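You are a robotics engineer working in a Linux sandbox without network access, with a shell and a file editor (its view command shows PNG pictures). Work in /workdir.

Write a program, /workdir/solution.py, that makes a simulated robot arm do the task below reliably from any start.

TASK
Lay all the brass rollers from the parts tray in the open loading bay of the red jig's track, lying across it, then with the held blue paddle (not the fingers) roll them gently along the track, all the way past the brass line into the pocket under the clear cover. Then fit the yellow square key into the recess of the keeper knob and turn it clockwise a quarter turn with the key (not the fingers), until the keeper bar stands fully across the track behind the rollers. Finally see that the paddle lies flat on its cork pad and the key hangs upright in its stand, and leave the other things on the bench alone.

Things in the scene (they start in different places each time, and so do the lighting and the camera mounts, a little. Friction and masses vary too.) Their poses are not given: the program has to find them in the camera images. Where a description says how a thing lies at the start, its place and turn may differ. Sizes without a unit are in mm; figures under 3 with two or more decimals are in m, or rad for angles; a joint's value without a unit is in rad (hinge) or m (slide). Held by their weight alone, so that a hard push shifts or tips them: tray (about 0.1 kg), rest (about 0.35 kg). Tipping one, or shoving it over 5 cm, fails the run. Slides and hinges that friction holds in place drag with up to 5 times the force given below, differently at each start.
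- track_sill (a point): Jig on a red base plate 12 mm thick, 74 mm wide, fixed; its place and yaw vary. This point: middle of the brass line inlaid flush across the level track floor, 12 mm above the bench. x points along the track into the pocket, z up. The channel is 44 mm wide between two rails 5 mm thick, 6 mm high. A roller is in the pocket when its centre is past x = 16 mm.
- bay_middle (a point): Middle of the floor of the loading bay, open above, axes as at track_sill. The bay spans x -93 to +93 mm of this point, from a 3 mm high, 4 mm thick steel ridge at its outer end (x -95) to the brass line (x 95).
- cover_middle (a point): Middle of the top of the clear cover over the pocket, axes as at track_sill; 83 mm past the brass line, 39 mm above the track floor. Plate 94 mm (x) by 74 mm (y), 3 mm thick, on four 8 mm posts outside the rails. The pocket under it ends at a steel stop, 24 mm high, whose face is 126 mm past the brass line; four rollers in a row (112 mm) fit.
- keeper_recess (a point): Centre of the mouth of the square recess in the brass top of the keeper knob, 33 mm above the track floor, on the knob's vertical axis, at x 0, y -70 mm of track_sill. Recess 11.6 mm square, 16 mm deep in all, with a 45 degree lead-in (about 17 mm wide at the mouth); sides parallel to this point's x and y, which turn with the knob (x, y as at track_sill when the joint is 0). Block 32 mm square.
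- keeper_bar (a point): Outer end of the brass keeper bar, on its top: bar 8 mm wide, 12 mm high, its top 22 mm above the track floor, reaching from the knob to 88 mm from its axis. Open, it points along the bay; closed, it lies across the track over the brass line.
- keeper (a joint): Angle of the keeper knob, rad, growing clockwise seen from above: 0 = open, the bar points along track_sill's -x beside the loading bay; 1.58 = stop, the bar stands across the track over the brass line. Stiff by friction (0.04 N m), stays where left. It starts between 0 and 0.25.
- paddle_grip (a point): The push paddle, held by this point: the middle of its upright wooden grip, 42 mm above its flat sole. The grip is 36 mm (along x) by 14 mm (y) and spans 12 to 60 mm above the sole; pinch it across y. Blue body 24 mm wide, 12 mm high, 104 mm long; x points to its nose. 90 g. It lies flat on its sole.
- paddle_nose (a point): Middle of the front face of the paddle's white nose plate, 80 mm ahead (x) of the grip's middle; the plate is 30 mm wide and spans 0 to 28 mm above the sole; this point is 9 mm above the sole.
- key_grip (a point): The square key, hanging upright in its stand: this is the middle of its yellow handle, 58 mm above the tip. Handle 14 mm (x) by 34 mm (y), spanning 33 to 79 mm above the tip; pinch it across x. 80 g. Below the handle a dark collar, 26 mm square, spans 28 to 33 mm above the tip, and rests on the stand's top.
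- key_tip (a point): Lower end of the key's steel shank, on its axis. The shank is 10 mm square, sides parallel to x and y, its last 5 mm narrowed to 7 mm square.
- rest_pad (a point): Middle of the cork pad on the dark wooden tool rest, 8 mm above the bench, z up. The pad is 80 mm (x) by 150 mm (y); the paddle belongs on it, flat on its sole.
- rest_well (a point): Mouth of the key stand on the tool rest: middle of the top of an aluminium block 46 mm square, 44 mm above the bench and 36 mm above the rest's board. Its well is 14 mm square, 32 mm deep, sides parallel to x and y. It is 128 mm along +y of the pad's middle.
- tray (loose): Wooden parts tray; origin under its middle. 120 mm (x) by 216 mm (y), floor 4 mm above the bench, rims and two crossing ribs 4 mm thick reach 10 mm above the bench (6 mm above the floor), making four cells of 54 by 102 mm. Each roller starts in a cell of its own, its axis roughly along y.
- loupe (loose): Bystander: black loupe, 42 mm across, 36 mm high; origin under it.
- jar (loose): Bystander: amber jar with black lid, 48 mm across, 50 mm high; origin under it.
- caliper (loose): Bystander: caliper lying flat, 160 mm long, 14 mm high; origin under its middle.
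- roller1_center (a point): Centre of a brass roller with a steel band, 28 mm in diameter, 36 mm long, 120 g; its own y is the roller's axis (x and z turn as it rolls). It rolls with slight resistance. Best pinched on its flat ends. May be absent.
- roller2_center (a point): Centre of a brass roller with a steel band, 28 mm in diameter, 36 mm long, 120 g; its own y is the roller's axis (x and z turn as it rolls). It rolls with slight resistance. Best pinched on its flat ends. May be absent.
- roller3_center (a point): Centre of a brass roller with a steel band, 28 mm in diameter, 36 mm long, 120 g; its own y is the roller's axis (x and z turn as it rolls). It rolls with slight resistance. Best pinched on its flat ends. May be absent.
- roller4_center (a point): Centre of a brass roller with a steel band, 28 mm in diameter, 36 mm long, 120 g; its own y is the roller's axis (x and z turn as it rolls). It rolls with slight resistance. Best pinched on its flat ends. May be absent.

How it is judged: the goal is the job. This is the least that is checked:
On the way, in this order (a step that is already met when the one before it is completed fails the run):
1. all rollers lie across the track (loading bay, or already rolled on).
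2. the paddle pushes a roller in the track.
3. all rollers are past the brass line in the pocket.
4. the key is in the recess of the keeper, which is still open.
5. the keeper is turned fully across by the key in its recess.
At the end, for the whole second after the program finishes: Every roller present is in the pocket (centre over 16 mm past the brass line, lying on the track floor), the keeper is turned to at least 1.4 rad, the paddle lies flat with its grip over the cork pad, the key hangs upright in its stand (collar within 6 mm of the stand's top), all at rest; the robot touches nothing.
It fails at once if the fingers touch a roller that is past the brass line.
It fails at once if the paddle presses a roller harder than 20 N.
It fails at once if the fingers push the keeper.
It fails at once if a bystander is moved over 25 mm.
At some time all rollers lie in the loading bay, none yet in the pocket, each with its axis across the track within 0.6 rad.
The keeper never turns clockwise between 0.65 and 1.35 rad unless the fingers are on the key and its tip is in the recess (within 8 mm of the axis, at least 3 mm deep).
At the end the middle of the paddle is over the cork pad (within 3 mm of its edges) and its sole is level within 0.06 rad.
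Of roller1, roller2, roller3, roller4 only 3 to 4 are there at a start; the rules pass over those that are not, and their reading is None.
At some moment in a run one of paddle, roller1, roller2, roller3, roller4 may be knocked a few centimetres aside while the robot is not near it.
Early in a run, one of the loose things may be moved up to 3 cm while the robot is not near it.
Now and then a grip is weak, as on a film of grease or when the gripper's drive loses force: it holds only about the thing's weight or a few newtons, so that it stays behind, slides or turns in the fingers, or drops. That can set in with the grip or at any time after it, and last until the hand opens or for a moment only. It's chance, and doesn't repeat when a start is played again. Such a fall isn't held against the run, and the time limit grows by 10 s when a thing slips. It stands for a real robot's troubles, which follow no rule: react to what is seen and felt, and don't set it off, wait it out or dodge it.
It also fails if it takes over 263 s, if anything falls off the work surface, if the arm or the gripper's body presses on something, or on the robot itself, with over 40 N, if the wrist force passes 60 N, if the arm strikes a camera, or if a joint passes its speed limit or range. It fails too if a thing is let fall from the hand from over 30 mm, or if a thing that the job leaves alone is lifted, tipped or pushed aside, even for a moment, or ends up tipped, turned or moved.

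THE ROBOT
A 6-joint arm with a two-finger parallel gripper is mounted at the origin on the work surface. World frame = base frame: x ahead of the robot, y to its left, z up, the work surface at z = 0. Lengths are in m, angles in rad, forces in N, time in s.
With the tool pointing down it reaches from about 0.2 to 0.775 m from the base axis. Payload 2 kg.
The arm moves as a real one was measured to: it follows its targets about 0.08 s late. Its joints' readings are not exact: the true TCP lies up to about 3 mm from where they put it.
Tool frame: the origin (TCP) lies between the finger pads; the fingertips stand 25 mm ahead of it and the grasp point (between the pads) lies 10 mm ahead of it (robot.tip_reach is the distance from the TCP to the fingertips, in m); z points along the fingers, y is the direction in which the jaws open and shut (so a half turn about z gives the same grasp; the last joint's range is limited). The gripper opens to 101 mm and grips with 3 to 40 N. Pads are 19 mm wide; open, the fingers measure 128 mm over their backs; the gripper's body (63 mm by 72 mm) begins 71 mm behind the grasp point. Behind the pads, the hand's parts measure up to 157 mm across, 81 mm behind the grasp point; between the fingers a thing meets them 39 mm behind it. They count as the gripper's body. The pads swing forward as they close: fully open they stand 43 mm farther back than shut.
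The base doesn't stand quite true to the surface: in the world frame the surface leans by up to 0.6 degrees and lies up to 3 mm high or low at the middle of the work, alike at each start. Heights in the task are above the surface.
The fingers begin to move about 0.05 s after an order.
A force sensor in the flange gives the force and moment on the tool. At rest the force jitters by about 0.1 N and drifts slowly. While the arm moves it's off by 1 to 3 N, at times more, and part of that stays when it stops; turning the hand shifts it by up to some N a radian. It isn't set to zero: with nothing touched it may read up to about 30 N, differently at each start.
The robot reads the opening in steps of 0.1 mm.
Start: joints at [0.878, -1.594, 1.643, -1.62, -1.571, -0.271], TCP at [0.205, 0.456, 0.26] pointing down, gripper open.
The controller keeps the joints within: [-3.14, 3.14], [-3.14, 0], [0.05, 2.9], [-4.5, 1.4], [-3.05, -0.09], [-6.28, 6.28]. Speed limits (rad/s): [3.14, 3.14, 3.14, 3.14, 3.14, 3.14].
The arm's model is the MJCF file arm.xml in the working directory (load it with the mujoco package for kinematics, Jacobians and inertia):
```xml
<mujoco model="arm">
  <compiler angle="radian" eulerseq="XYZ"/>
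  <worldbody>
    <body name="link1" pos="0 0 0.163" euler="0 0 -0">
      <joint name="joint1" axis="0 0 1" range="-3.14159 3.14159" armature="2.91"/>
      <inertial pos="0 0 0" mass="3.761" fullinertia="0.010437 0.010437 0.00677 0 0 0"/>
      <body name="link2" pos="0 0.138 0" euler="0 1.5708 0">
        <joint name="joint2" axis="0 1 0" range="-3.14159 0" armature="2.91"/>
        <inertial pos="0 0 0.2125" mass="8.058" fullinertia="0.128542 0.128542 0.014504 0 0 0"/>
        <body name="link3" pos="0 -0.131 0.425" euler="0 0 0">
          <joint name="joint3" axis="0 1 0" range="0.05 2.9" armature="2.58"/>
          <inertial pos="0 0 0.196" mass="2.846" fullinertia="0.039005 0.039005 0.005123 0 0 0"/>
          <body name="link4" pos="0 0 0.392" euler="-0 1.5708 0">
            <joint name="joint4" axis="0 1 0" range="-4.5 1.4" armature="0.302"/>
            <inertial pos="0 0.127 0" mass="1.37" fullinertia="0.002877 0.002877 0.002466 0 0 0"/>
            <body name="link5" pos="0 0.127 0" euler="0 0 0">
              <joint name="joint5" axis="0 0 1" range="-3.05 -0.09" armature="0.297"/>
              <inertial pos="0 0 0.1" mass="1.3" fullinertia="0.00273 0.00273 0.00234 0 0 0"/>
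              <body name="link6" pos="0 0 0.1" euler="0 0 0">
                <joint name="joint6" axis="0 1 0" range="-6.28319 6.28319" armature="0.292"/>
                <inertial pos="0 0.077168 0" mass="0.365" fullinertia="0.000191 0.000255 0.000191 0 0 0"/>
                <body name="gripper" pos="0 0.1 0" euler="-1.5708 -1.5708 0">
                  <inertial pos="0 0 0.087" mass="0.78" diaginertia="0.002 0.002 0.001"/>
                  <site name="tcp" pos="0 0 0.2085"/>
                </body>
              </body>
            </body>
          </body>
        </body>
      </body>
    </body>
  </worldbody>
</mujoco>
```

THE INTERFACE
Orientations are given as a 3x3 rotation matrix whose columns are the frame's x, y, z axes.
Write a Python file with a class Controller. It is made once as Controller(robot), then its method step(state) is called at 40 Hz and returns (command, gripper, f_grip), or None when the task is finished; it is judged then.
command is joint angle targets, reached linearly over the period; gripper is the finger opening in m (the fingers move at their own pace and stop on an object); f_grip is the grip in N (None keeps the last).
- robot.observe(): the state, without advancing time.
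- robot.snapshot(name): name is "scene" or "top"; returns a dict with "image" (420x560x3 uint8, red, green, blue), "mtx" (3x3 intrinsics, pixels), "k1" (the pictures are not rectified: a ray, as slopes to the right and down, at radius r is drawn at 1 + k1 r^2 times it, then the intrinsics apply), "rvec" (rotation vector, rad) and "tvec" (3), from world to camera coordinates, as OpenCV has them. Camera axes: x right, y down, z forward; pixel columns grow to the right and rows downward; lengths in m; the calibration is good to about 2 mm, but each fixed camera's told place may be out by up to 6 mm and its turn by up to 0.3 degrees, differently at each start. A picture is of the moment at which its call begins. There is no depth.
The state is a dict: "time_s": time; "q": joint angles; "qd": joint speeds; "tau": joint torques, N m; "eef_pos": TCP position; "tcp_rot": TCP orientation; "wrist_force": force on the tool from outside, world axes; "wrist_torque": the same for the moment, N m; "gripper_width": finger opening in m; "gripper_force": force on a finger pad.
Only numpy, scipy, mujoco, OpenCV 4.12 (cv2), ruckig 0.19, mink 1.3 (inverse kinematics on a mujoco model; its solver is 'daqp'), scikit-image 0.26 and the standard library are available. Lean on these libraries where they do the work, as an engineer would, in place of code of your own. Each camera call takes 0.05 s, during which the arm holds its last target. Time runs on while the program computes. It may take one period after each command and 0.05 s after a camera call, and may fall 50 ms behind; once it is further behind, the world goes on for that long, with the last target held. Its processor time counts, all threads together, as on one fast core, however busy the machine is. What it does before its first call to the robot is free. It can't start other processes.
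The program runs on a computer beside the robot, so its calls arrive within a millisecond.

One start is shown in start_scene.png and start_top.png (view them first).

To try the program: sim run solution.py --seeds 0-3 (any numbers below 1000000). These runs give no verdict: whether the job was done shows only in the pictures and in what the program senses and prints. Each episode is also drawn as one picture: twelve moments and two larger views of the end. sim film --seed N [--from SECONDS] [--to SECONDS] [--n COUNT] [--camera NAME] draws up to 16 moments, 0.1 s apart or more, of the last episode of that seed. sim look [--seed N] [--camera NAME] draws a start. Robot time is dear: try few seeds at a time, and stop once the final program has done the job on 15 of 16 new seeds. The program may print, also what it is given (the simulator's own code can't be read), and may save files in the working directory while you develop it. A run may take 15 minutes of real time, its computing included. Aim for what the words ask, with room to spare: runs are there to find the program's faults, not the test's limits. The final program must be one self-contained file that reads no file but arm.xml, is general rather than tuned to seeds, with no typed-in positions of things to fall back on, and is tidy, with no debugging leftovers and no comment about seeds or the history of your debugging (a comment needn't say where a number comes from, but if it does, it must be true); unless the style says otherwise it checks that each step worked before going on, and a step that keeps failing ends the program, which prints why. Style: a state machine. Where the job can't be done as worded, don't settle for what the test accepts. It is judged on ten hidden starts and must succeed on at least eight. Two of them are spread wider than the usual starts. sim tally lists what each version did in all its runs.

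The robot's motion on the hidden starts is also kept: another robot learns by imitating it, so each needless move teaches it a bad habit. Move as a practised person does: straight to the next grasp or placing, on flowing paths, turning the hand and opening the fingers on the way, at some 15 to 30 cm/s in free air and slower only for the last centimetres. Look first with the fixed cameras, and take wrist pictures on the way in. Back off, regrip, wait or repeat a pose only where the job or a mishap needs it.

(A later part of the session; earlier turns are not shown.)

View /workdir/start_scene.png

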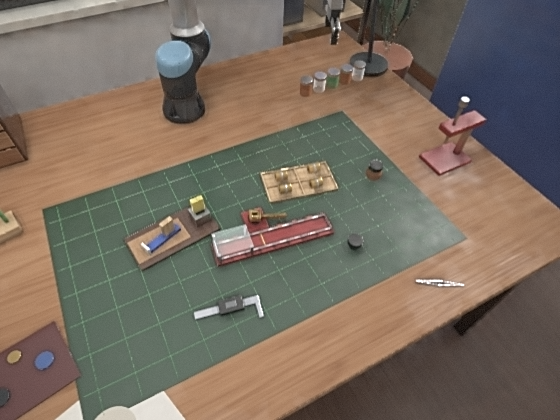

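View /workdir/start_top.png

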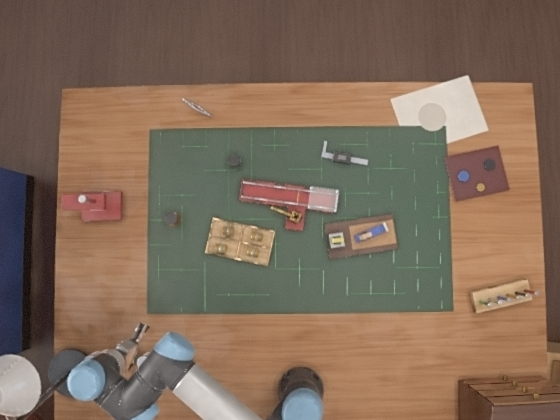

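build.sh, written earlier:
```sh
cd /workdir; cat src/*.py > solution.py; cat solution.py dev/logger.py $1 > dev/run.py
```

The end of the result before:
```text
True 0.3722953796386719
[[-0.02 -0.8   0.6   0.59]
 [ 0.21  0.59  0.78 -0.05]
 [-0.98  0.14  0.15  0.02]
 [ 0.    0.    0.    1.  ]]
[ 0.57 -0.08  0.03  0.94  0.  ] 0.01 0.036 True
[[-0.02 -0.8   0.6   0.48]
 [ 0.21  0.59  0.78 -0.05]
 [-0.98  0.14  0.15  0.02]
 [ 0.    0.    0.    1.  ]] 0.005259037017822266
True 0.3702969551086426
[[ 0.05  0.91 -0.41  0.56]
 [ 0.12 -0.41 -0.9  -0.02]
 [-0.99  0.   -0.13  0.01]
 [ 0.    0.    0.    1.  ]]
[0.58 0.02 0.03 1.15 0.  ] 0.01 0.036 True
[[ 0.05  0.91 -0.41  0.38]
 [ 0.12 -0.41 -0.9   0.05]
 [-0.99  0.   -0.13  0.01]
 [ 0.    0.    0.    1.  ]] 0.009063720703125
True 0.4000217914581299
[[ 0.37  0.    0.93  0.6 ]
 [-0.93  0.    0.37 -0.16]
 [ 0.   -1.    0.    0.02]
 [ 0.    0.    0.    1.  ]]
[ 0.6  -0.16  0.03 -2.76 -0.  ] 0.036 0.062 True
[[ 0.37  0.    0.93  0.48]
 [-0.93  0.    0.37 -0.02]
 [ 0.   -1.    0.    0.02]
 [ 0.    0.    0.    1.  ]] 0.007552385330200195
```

```bash
cd /workdir && sed -i 's/s._until=t+.25/s._until=t+.15/' dev/inject.py && (echo "PLAN=[('lay_roller',1,(.4,1.)),('lay_roller',3,(.8,1.5)),('push',1,(.5,1.2)),('insert_key',1,(.6,1.4))]"; cat dev/inject.py) > dev/x1.py; sh dev/build.sh dev/x1.py; sim run dev/run.py --seeds 9,10,11,12 | grep -v drawn
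```

```text
seed 9: stopped at 55.66 s: the force at the wrist passed 60 N (55.66 s, 3.07 s of it while the program computed)
  peaks (forces smoothed over 0.04 s; joint_speed as a share of its limit): {'wrist_N': 69.29, 'joint_speed': 0.71}
  printed:
    id 1799224656403548908
       INJECT ('lay_roller', 1) 0.92 at 6.2 [640.36 149.94  99.35]
    [   6.6 s] lay_roller: the roller slipped out of the fingers
       INJECT ('lay_roller', 3) 1.09 at 16.7 [643.93 127.35 100.16]
    [  17.1 s] lay_roller: the roller slipped out of the fingers
       INJECT ('push', 1) 0.98 at 35.7 [ 550.5  -113.35  166.13]
    [  36.0 s] push: the paddle slipped out of the fingers
    [  52.4 s] the paddle has moved in the fingers
seed 10: stopped at 53.34 s: the force at the wrist passed 60 N (53.34 s, 2.84 s of it while the program computed)
  peaks (forces smoothed over 0.04 s; joint_speed as a share of its limit): {'wrist_N': 62.94, 'joint_speed': 0.68}
  printed:
    id 1799224656503559120
       INJECT ('lay_roller', 1) 0.64 at 6.1 [490.2  -48.4  100.65]
    [   6.5 s] lay_roller: the roller slipped out of the fingers
       INJECT ('lay_roller', 3) 1.06 at 17.5 [608.37 -62.32 100.66]
    [  17.9 s] lay_roller: the roller slipped out of the fingers
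       INJECT ('push', 1) 0.98 at 31.0 [689.08 161.34 121.22]
    [  31.3 s] the paddle has moved in the fingers
    [  31.6 s] return_paddle: the paddle slipped out of the fingers
    [  49.8 s] the paddle has moved in the fingers
seed 11: stopped at 79.08 s: the program stopped with an error, or used up its computing time (79.08 s, 3.73 s of it while the program computed)
  peaks (forces smoothed over 0.04 s; joint_speed as a share of its limit): {'wrist_N': 22.92, 'joint_speed': 0.72}
  printed:
    Traceback (most recent call last):
      File "/workdir/dev/run.py", line 1882, in step
        r=super().step(st); t=st['time_s']
      File "/workdir/dev/run.py", line 1867, in step
        r=super().step(st); w=s._where()
      File "/workdir/dev/run.py", line 1203, in step
        next(self.script)
        ~~~~^^^^^^^^^^^^^
      File "/workdir/dev/run.py", line 1223, in run
        state = yield from state()
                ^^^^^^^^^^^^^^^^^^
      File "/workdir/dev/run.py", line 1863, in turn_key
        r=yield from super().turn_key(); print('   turned, keeper %.2f shift'%s.scene.keeper,(s.target-s._a)[:2]*1e3); return r
                                                                                                       ^^^^
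    AttributeError: 'Controller' object has no attribute '_a'. Did you mean: '_f'?
    id 1799224656530411979
       INJECT ('lay_roller', 1) 0.68 at 5.9 [599.32 132.75 100.66]
    [   6.3 s] lay_roller: the roller slipped out of the fingers
    [  13.9 s] the roller touched down 1 mm early
       INJECT ('lay_roller', 3) 1.43 at 18.0 [691.36  78.06  71.62]
    [  18.3 s] the roller touched down 18 mm early
       INJECT ('push', 1) 0.75 at 32.3 [ 541.42 -195.64  190.63]
    [  32.6 s] push: the paddle slipped out of the fingers
    [  49.2 s] the paddle has moved in the fingers
       INJECT ('insert_key', 1) 1.17 at 70.4 [599.93 -34.96 150.22]
    [  70.7 s] insert_key: the key slipped out of the fingers
seed 12: ran (129.69 s, 4.37 s of it while the program computed)
  peaks (forces smoothed over 0.04 s; joint_speed as a share of its limit): {'wrist_N': 14.78, 'joint_speed': 0.72}
  printed:
    id 1799224656600174619
       INJECT ('lay_roller', 1) 0.85 at 6.8 [621.85  -5.28 100.66]
    [   7.2 s] lay_roller: the roller slipped out of the fingers
       INJECT ('lay_roller', 3) 1.36 at 20.1 [661.65 110.8  100.32]
    [  20.4 s] lay_roller: the roller slipped out of the fingers
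       INJECT ('push', 1) 0.90 at 54.5 [664.17 266.95 125.  ]
    [  54.9 s] push: the paddle slipped out of the fingers
    [  63.9 s] the paddle has moved in the fingers
    [  70.9 s] the paddle has moved in the fingers
       INJECT ('insert_key', 1) 1.14 at 86.2 [583.13 123.84 155.13]
    [  86.5 s] insert_key: the key slipped out of the fingers
    [  91.0 s] pick_key: the fingers met something beside the key
    [  95.0 s] pick_key: the fingers met something beside the key
       press_in short 1.2 shift [-0.57 -0.17] 2.5 s
       press_in short 0.0 shift [ 0.68 -0.12] 0.9 s
       turned, keeper 1.58 shift [ 1.65 -1.27]
       press_in short 0.0 shift [0. 0.] 1.5 s
    [ 128.2 s] done: 4 rollers are in the pocket, the keeper is closed and the tools are back
    first_look@0 approach@2 pickR@5 layR@6 recover@7 survey@8 pickR@10 layR@13 pickR@16 layR@19 recover@20 survey@21 pickR@23 set_aside@27 survey@31 pickR@33 layR@35 pickR@38 layR@41 pickR@44 layR@47 survey@50 pick_paddle@51 push@54 recover@55 survey@55 pick_paddle@57 return_paddle@61 survey@65 pick_paddle@67 push@69 return_paddle@71 pick_paddle@74 push@75 return_paddle@80 pick_key@83 insert_key@85 recover@87 survey@87 pick_key@88 recover@91 survey@91 pick_key@93 recover@95 survey@96 pick_key@97 set_aside@100 survey@103 pick_key@104 return_key@108 pick_key@114 insert_key@117 turn_key@121 return_key@124 final_check@127 end@128
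       end: keeper 1.58 track [28, 56, 84, 112] paddle [-2.28 25.07 42.  ]
4 run
```

```bash
cd /workdir && sed -i 's/s._n=0;/s._n=0; s._a=np.zeros(5);/' dev/logger.py; dev/py dev/looks.py 1799224656403548908 44 60 3; cp /tmp/a.png /tmp/b.png;  dev/py dev/looks.py 1799224656503559120 42 60 3; dev/py - <<'E'
from util2 import *
R=read(1799224656403548908);trace(R,52.2,56,5);trace(R,55.5,56,1);print(R['look'][-1]['grasp'])
R=read(1799224656503559120);trace(R,52.5,54,2)
import cv2;cv2.imwrite('/tmp/c.png',np.vstack([cv2.imread('/tmp/b.png'),cv2.imread('/tmp/a.png')]))
E
```

View /tmp/c.png

```text
20 45.0 survey keeper 0.04 [(-166, 5, -0.09), (-138, -2, -0.14), (-75, 1, 0.03), (-47, 0, 0.05)] []
21 49.1 pick_paddle keeper 0.04 [(-166, 5, -0.09), (-138, -2, -0.14), (-75, 1, 0.03), (-47, 0, 0.05)] []
22 52.4 return_paddle keeper 0.04 [(-166, 4, -0.09), (-138, -2, -0.13), (-75, 1, 0.03), (-47, 0, 0.05)] []
23 53.6 return_paddle keeper 0.04 [(-166, 4, -0.09), (-138, -2, -0.13), (-75, 1, 0.03), (-47, 0, 0.05)] []
19 42.1 survey keeper 0.17 [(-116, 0, 0.01), (-47, 0, 0.01), (-1, 6, -0.02)] []
20 46.6 pick_paddle keeper 0.17 [(-116, 0, 0.03), (-47, 0, 0.01), (0, 0, 0.0)] []
21 49.8 return_paddle keeper 0.17 [(-116, 0, 0.02), (-47, 0, 0.02), (-1, 6, -0.02)] []
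22 51.5 return_paddle keeper 0.17 [(-116, 0, 0.02), (-47, 0, 0.02), (-1, 6, -0.02)] []
52.31 return_paddle [ 494.38 -262.96   90.4 ] [-0.13 -0.79] [-0.26  0.16  0.82] [0. 0. 0. 0. 0. 0.] 34.6 34.5
52.59 return_paddle [ 494.31 -262.95   90.19] [-0.13 -0.78] [0.01 0.05 0.04] [-0.21 -0.12  0.41 -0.01 -0.09 -0.  ] 34.6 34.5
52.72 return_paddle [ 493.5  -262.85   87.62] [-0.13 -0.75] [ 0.51 -0.    1.79] [-0.82 -0.56  0.64 -0.01 -0.1   0.01] 34.6 34.5
52.84 return_paddle [ 491.92 -262.65   82.4 ] [-0.13 -0.69] [ 0.99 -0.14  3.49] [-0.06  1.02  0.53 -0.02 -0.18 -0.  ] 34.6 34.5
52.97 return_paddle [ 490.28 -262.44   76.51] [-0.13 -0.63] [ 1.17 -0.18  4.24] [-0.66  0.02  0.38 -0.01 -0.27 -0.  ] 34.6 34.5
53.09 return_paddle [ 488.73 -262.24   70.17] [-0.13 -0.57] [ 1.14 -0.15  4.61] [ 0.11 -0.78  0.53 -0.02 -0.4  -0.  ] 34.6 34.5
53.22 return_paddle [ 487.65 -262.11   64.82] [-0.13 -0.53] [ 0.85 -0.08  3.94] [-0.22  0.15 -0.18 -0.04 -0.52 -0.01] 34.6 34.5
53.34 return_paddle [ 487.79 -262.11   64.89] [-0.13 -0.52] [-0.18  0.02 -1.38] [ 1.82  2.25  7.45 -0.13 -2.1   0.42] 34.6 35.2
53.47 return_paddle [ 487.79 -262.11   64.89] [-0.13 -0.52] [ 0.1  -0.03 -0.3 ] [-0.35  0.05  0.7  -0.13 -0.67 -0.01] 34.6 34.5
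53.59 return_paddle [ 487.79 -262.11   64.89] [-0.13 -0.52] [-0.05  0.03 -0.07] [-0.44 -0.08  1.44 -0.08 -0.73  0.01] 39.7 0.0
53.97 pick_paddle [ 487.79 -262.11   66.6 ] [-0.13 -0.52] [-0.03  0.03 -1.65] [ 0.16 -0.05  1.2  -0.07 -0.72  0.  ] 55.9 0.0
54.09 pick_paddle [ 487.79 -262.11   78.99] [-0.13 -0.52] [ -0.14   0.18 -10.21] [-0.93 -0.35  0.48 -0.08 -0.65  0.01] 55.9 0.0
54.22 pick_paddle [ 487.79 -262.11   98.6 ] [-0.13 -0.52] [ -0.1    0.11 -14.95] [-0.08  0.44 -0.47 -0.09 -0.7   0.01] 55.9 0.0
54.34 pick_paddle [ 487.79 -262.11  113.59] [-0.13 -0.52] [  0.06  -0.08 -10.62] [-0.49  0.92  0.79 -0.1  -0.78  0.01] 55.9 0.0
54.47 pick_paddle [ 488.28 -262.17  120.76] [-0.07 -0.5 ] [-0.38  0.09 -5.02] [-0.16 -0.06  1.45 -0.04 -0.73  0.04] 51.0 0.0
54.59 pick_paddle [ 489.55 -262.33  124.48] [ 0.09 -0.45] [-1.04  0.35 -2.9 ] [-0.78  1.25  0.56 -0.11 -0.73  0.02] 40.1 0.0
54.72 pick_paddle [ 491.29 -262.55  125.98] [ 0.31 -0.38] [-1.33  0.07 -1.18] [-0.35  0.77  0.61 -0.27 -0.87 -0.02] 40.0 0.0
54.84 pick_paddle [ 493.08 -262.78  126.13] [ 0.53 -0.31] [-1.28 -0.27 -0.07] [ 0.08 -1.05  2.05 -0.38 -1.07 -0.04] 40.0 0.0
54.97 pick_paddle [ 494.87 -263.    126.13] [ 0.75 -0.23] [-1.29 -0.21 -0.02] [ 2.17 -0.7   0.68 -0.41 -1.25 -0.07] 40.0 0.0
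55.09 pick_paddle [ 496.66 -263.23  125.99] [ 0.97 -0.16] [-1.29 -0.12  0.07] [ 1.02 -0.39  1.5  -0.37 -1.42 -0.11] 40.0 0.0
55.22 pick_paddle [ 498.44 -263.46  123.04] [ 1.19 -0.09] [-1.23 -0.06  2.4 ] [ 2.68  1.37  1.08 -0.27 -1.58 -0.14] 40.0 0.0
55.34 pick_paddle [ 499.93 -263.64  113.69] [ 1.37 -0.02] [-0.84 -0.04  7.43] [ 3.93  1.86  2.07 -0.12 -1.65 -0.16] 40.0 0.0
55.47 pick_paddle [ 500.52 -263.72   97.34] [ 1.44 -0.  ] [-0.08  0.14 12.65] [ 1.96  2.89  2.03  0.01 -1.67 -0.18] 40.0 0.0
55.59 pick_paddle [ 500.52 -263.72   80.63] [1.44 0.  ] [ 0.14  0.23 12.09] [ 2.1   2.63  0.54  0.01 -1.66 -0.19] 40.0 0.0
55.52 pick_paddle [ 500.52 -263.72   89.85] [1.44 0.  ] [ 0.12  0.21 13.69] [0. 0. 0. 0. 0. 0.] 40.0 0.0
55.54 pick_paddle [ 500.52 -263.72   86.36] [1.44 0.  ] [ 0.17  0.24 13.67] [-1.06 -0.34 -0.26  0.02  0.   -0.02] 40.0 0.0
55.57 pick_paddle [ 500.52 -263.72   83.25] [1.44 0.  ] [ 0.18  0.24 13.15] [-0.45 -0.51 -1.6  -0.    0.01 -0.02] 40.0 0.0
55.59 pick_paddle [ 500.52 -263.72   80.63] [1.44 0.  ] [ 0.14  0.23 12.09] [-0.77  0.1  -2.49 -0.02 -0.01 -0.02] 40.0 0.0
55.62 pick_paddle [ 500.52 -263.72   78.52] [1.44 0.  ] [ 0.09  0.23 10.65] [-0.31 -0.88 -2.06 -0.04  0.02 -0.02] 40.0 0.0
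55.64 pick_paddle [ 500.82 -263.66   88.53] [ 1.44 -0.  ] [ 0.    0.   -2.12] [-5.51 24.44 93.08  8.66  4.95 -0.74] 40.6 45.7
[[-0.    0.89  0.46  0.01]
 [-1.   -0.   -0.    0.  ]
 [ 0.   -0.46  0.89 -0.  ]
 [ 0.    0.    0.    1.  ]]
52.54 pick_paddle [515.23 205.1  115.64] [ 0.62 -0.27] [-1.08 -0.1  -1.16] [0. 0. 0. 0. 0. 0.] 40.0 0.0
52.59 pick_paddle [515.76 205.18 115.77] [ 0.71 -0.24] [-0.97 -0.22 -0.6 ] [-0.52  0.98  1.64 -0.08 -0.12  0.  ] 40.0 0.0
52.64 pick_paddle [516.3  205.27 115.78] [ 0.8  -0.21] [-0.87 -0.31 -0.19] [-0.    1.24  1.   -0.09 -0.22  0.09] 40.0 0.0
52.69 pick_paddle [516.84 205.35 115.78] [ 0.89 -0.18] [-0.8  -0.38 -0.02] [-1.31  0.19  0.66 -0.11 -0.31  0.14] 40.0 0.0
52.74 pick_paddle [517.38 205.44 115.76] [ 0.98 -0.16] [-0.79 -0.37  0.04] [-1.3  -0.24  0.71 -0.11 -0.41  0.2 ] 40.0 0.0
52.79 pick_paddle [517.91 205.52 115.49] [ 1.08 -0.13] [-0.76 -0.39  0.3 ] [-1.94 -0.73  0.05 -0.08 -0.5   0.22] 40.0 0.0
52.84 pick_paddle [518.45 205.61 114.84] [ 1.17 -0.1 ] [-0.74 -0.39  0.87] [-1.45 -1.56  0.56 -0.04 -0.59  0.27] 40.0 0.0
52.89 pick_paddle [518.98 205.69 113.64] [ 1.26 -0.08] [-0.72 -0.38  1.73] [-1.62 -1.68  2.42 -0.04 -0.67  0.33] 40.0 0.0
52.94 pick_paddle [519.47 205.77 111.76] [ 1.34 -0.05] [-0.65 -0.35  2.86] [-0.76 -2.05  1.55  0.02 -0.74  0.37] 40.0 0.0
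52.99 pick_paddle [519.89 205.84 109.14] [ 1.42 -0.03] [-0.52 -0.29  4.19] [-0.99 -0.99  0.49  0.09 -0.82  0.4 ] 40.0 0.0
53.04 pick_paddle [520.21 205.89 105.74] [ 1.47 -0.02] [-0.37 -0.19  5.62] [-1.85 -2.01  1.2   0.15 -0.83  0.45] 40.0 0.0
53.09 pick_paddle [520.42 205.92 101.46] [ 1.51 -0.  ] [-0.21 -0.05  7.16] [-1.51 -1.33  2.53  0.2  -0.87  0.46] 40.0 0.0
53.14 pick_paddle [520.51 205.94  96.17] [ 1.52 -0.  ] [-0.02  0.08  8.92] [-1.76 -0.3   2.45  0.23 -0.87  0.48] 40.0 0.0
53.19 pick_paddle [520.52 205.94  90.07] [1.52 0.  ] [ 0.08  0.2  10.57] [-1.31 -0.41  2.06  0.27 -0.89  0.5 ] 40.0 0.0
53.24 pick_paddle [520.52 205.94  83.88] [1.52 0.  ] [ 0.11  0.25 11.38] [-0.21 -1.79  2.23  0.28 -0.87  0.49] 40.0 0.0
53.29 pick_paddle [520.52 205.94  78.96] [1.52 0.  ] [ 0.08  0.19 10.31] [-1.09 -1.4   1.35  0.25 -0.85  0.5 ] 40.0 0.0
```

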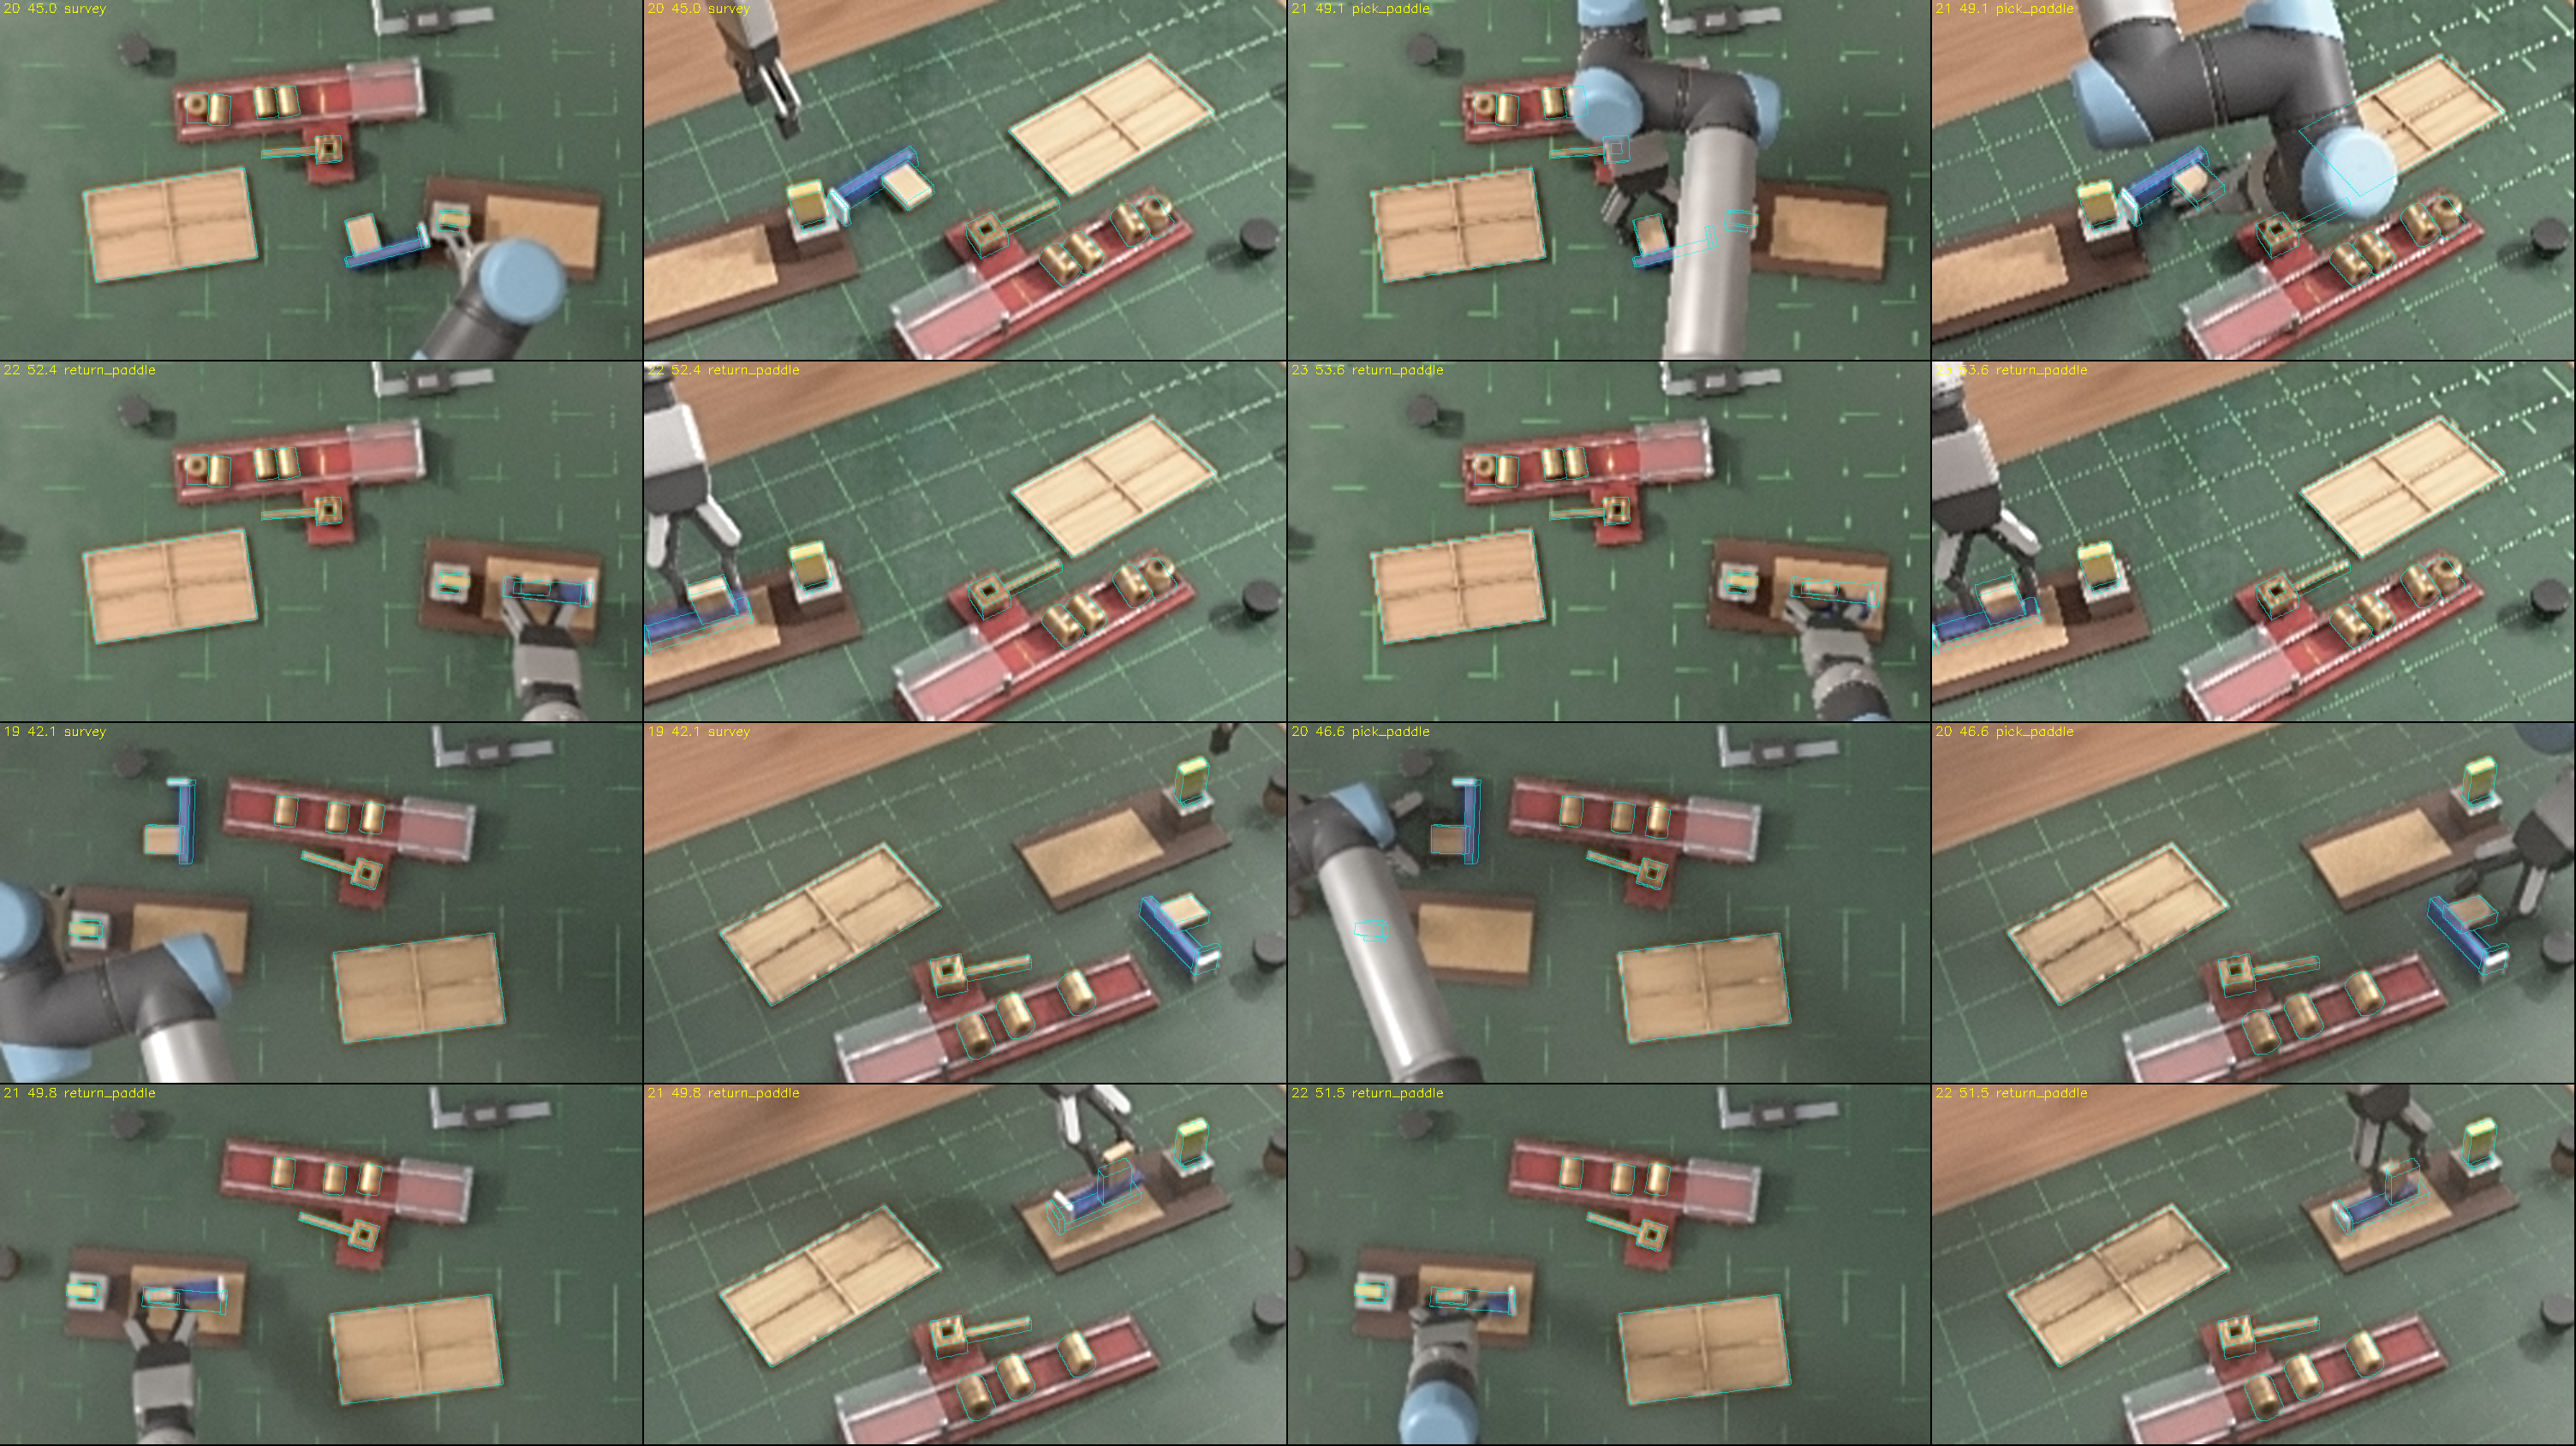

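```bash
cd /workdir && dev/py - <<'E'
from sub import *
between(C,"    def reach_for(","    def close_on(",'''    def reach_for(self, grasp):
        """Brings the open fingers around the thing, slowly from where they could land on it."""
        slow, speed = (self.rise_over(grasp), 0.05) if grasp.roomy else (self.rise_over(grasp) + 0.02, 0.03)
        offset = np.abs(grasp.hand - self.target)
        if offset[:3].max() < 0.008 and offset[3:].max() < 0.2:
            path = self.move([grasp.hand], [CAREFUL], grasp.opening)
        elif offset[:2].max() < 0.015 and offset[3:].max() < 0.3 and grasp.roomy and not self.lift_off:
            path = self.move([raised(grasp.hand, slow + 0.005), raised(grasp.hand, slow), grasp.hand],
                             [BRISK, BRISK, speed], grasp.opening)
        else:
            path = self.travel(grasp.hand, slow, slow, speed, grasp.opening)
        if not (yield from path):
            raise Mishap(f"the fingers met something beside the {grasp.kind.name}")

''')
between(C,"    def approach(","    def pick_roller(",'''    def approach(self):
        """Looks from just above the wanted thing: the first roller, where the sight of the wrist trues the cameras
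        for the grasp, or anything that the arm has been hiding."""
        scene, (T, kind) = self.scene, self.wanted
        grasp = self.plan_grasp(kind, T)
        yield from self.travel(raised(grasp.hand, self.rise_over(grasp) + 0.04), opening=grasp.opening)
        self.look()
        scene.calibrate()
        if kind is not A_ROLLER:
            return self.choose() if scene.locate(kind) else self.survey
        scene.read_loose()
        state = self.choose()
        return self.survey if state == self.approach else state

''')
sub(C,"""            self.wanted = (scene.tray[:3, 3], A_ROLLER)
""","""            self.wanted = (scene.tray, A_ROLLER)
""",
"""        if scene.loose:
            return self.approach
""","""        if scene.loose:
            self.wanted = (self.next_roller(), A_ROLLER)
            return self.approach
""",
"""        yield
        return self.approach
""","""        yield
        self.wanted = (self.next_roller(), A_ROLLER)
        return self.approach
""",
"        self.wanted = (T[:3, 3], kind)\n","        self.wanted = (T, kind)\n",
"""        if not self.find(THE_PADDLE):
            return self.survey""","""        if not self.find(THE_PADDLE):
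            return self.survey if scene.lifted is THE_PADDLE else self.approach""",
"""        if not self.find(THE_KEY):
            return self.survey""","""        if not self.find(THE_KEY):
            return self.survey if scene.lifted is THE_KEY else self.approach""",
"""        yield from self.let_go(0.02)
        scene.paddle = pose(*scene.paddle[:2, 3], 0.008 + SOLE, heading(scene.paddle))
        if not scene.read_track():
            self.wanted = (scene.jig[:3, 3], A_ROLLER)
            return self.survey
        return self.choose()
""","""        had_fallen = self.held.T[2, 2] < UPRIGHT
        yield from self.let_go(0.02)
        scene.paddle = pose(*scene.paddle[:2, 3], 0.008 + SOLE, heading(scene.paddle))
        self.wanted = (scene.paddle, THE_PADDLE)
        return self.choose() if scene.read_track() and not had_fallen else self.survey
""",
"T[2, 2] > 0.93","T[2, 2] > UPRIGHT",
"self.wanted = (getattr(scene, kind.name)[:3, 3], kind)","self.wanted = (getattr(scene, kind.name), kind)",
"self.wanted = (scene.jig[:3, 3], A_ROLLER)","self.wanted = (scene.jig, A_ROLLER)",
"self.wanted = (np.r_[self.target[:2], 0.02], kind or A_ROLLER)","self.wanted = (pose(*self.target[:2], 0.02), kind or A_ROLLER)",
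"self.wanted = (place[:3, 3], kind)","self.wanted = (place, kind)",
"scene, (point, kind) = self.scene, self.wanted","scene, (T, kind) = self.scene, self.wanted","self.vantage(point), self","self.vantage(T[:3, 3]), self",
"# where to look for something that is lost, and what","# the pose near which to look for something, and its kind")
sub(B,"KEEPER_STOP, KEEPER_SHUT","UPRIGHT = 0.93                  # the least cosine of the lean of a tool that hasn't fallen over\nKEEPER_STOP, KEEPER_SHUT",
"RECESS_DEPTH, WELL_DEPTH =","STANDING = rigid((np.pi / 2, 0, 0), (0, 0, 0.018))  # a roller on its end, from the floor\nRECESS_DEPTH, WELL_DEPTH =")
sub(S,"""            T = max((self.jig @ pose(x, 0, RADIUS, yaw) for yaw in np.arange(4) * np.pi / 4),
                    key=lambda T: explained_by(views, [(PLAIN_ROLLER, U) for U in (T, *others)], (CHROMA,)))
            T = inverse(self.jig) @ fit_flat(views[:1], ROLLER, T, FROM_CLOSE[:2], [(ROLLER, U) for U in others])[0]
            self.track[k] = pose(x, T[1, 3], RADIUS, wrap(heading(T), np.pi))
""","""            T = max(roller_lies(self.jig @ pose(x)),
                    key=lambda T: explained_by(views, [(PLAIN_ROLLER, U) for U in (T, *others)], (CHROMA,)))
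            T, _ = fit_flat(views[:1], ROLLER, T, FROM_CLOSE[:2], [(ROLLER, U) for U in others])
            self.track[k] = inverse(self.jig) @ T
            self.track[k][0, 3] = x
""",
"(abs(T[1, 3]) > 0.008 or abs(heading(T)) > 0.4)]","(abs(T[1, 3]) > 0.008 or abs(T[1, 1]) < np.cos(0.4))]",
"The rollers in the bay that lie askew or on a rail,","The rollers in the bay that lie askew or on a rail or stand on end,",
"""            x, y, _ = point = points[labels == k].mean(0)
            floor, views = self.floor_at(point), self.showing(pose(*point), [(0, 0, 0)], 0.015) or [top]
            guesses = [pose(x, y, floor + RADIUS, yaw) for yaw in np.arange(4) * np.pi / 4]
            guesses.append(pose(x, y, floor + 0.018) @ rigid((np.pi / 2, 0, 0)))
""","""            point = points[labels == k].mean(0)
            views = self.showing(pose(*point), [(0, 0, 0)], 0.015) or [top]
            guesses = roller_lies(pose(*point[:2], self.floor_at(point)))
""",
"def tinted(kind",'''def roller_lies(floor):
    """The ways in which a roller can rest on this spot."""
    return [floor @ pose(z=RADIUS, yaw=yaw) for yaw in np.arange(4) * np.pi / 4] + [floor @ STANDING]


def tinted(kind''')
E
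cat > dev/t15.py <<'E'
from util2 import *
n=0
for f in logs()[4:]:
    R=read(f);last=None
    for i,L in enumerate(R['look']):
        if i==0: continue
        S=scene_at(R,i,False);S.lifted={'paddle':THE_PADDLE,'key':THE_KEY}.get(L['held'])
        if S.read_track() and S.track:
            k=[round(T[0,3]*1e3/4) for T in S.track];n+=1
            if k!=last and S.crooked(): print(f[-12:-4],i,'%.1f'%L['t'],L['cur'],[(round(T[0,3]*1e3),round(T[1,3]*1e3),round(float(T[0,1]),2),round(float(T[2,1]),1)) for T in S.track])
            last=k
print(n)
E
dev/py dev/t15.py
```

```text
24368499 14 34.0 return_paddle [(-168, -2, -0.0, 1.0), (84, 0, -0.0, 0.0), (112, 0, -0.0, 0.0)]
03548908 3 8.5 survey [(-158, 8, 0.0, 1.0)]
03548908 5 10.8 pick_roller [(-157, 8, -0.0, 1.0)]
03548908 8 18.9 survey [(-157, 9, -0.0, 1.0), (-77, 1, -0.06, 0.0)]
03548908 9 19.4 survey [(-158, 9, -0.0, 1.0), (-77, 1, -0.04, 0.0)]
03548908 12 24.3 pick_roller [(-157, 8, 0.0, 1.0), (-77, 1, -0.03, 0.0)]
03548908 14 29.0 pick_roller [(-157, 7, -0.0, 1.0), (-108, 0, -0.02, 0.0), (-80, 1, -0.06, 0.0)]
03548908 16 34.5 pick_paddle [(-157, 7, -0.0, 1.0), (-107, 0, -0.03, 0.0), (-79, 1, -0.03, 0.0), (-51, -1, -0.04, 0.0)]
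03548908 17 37.5 survey [(-158, 8, 0.0, 1.0), (-106, 0, -0.02, 0.0), (-78, 1, -0.03, 0.0), (-50, 0, -0.04, 0.0)]
221
```

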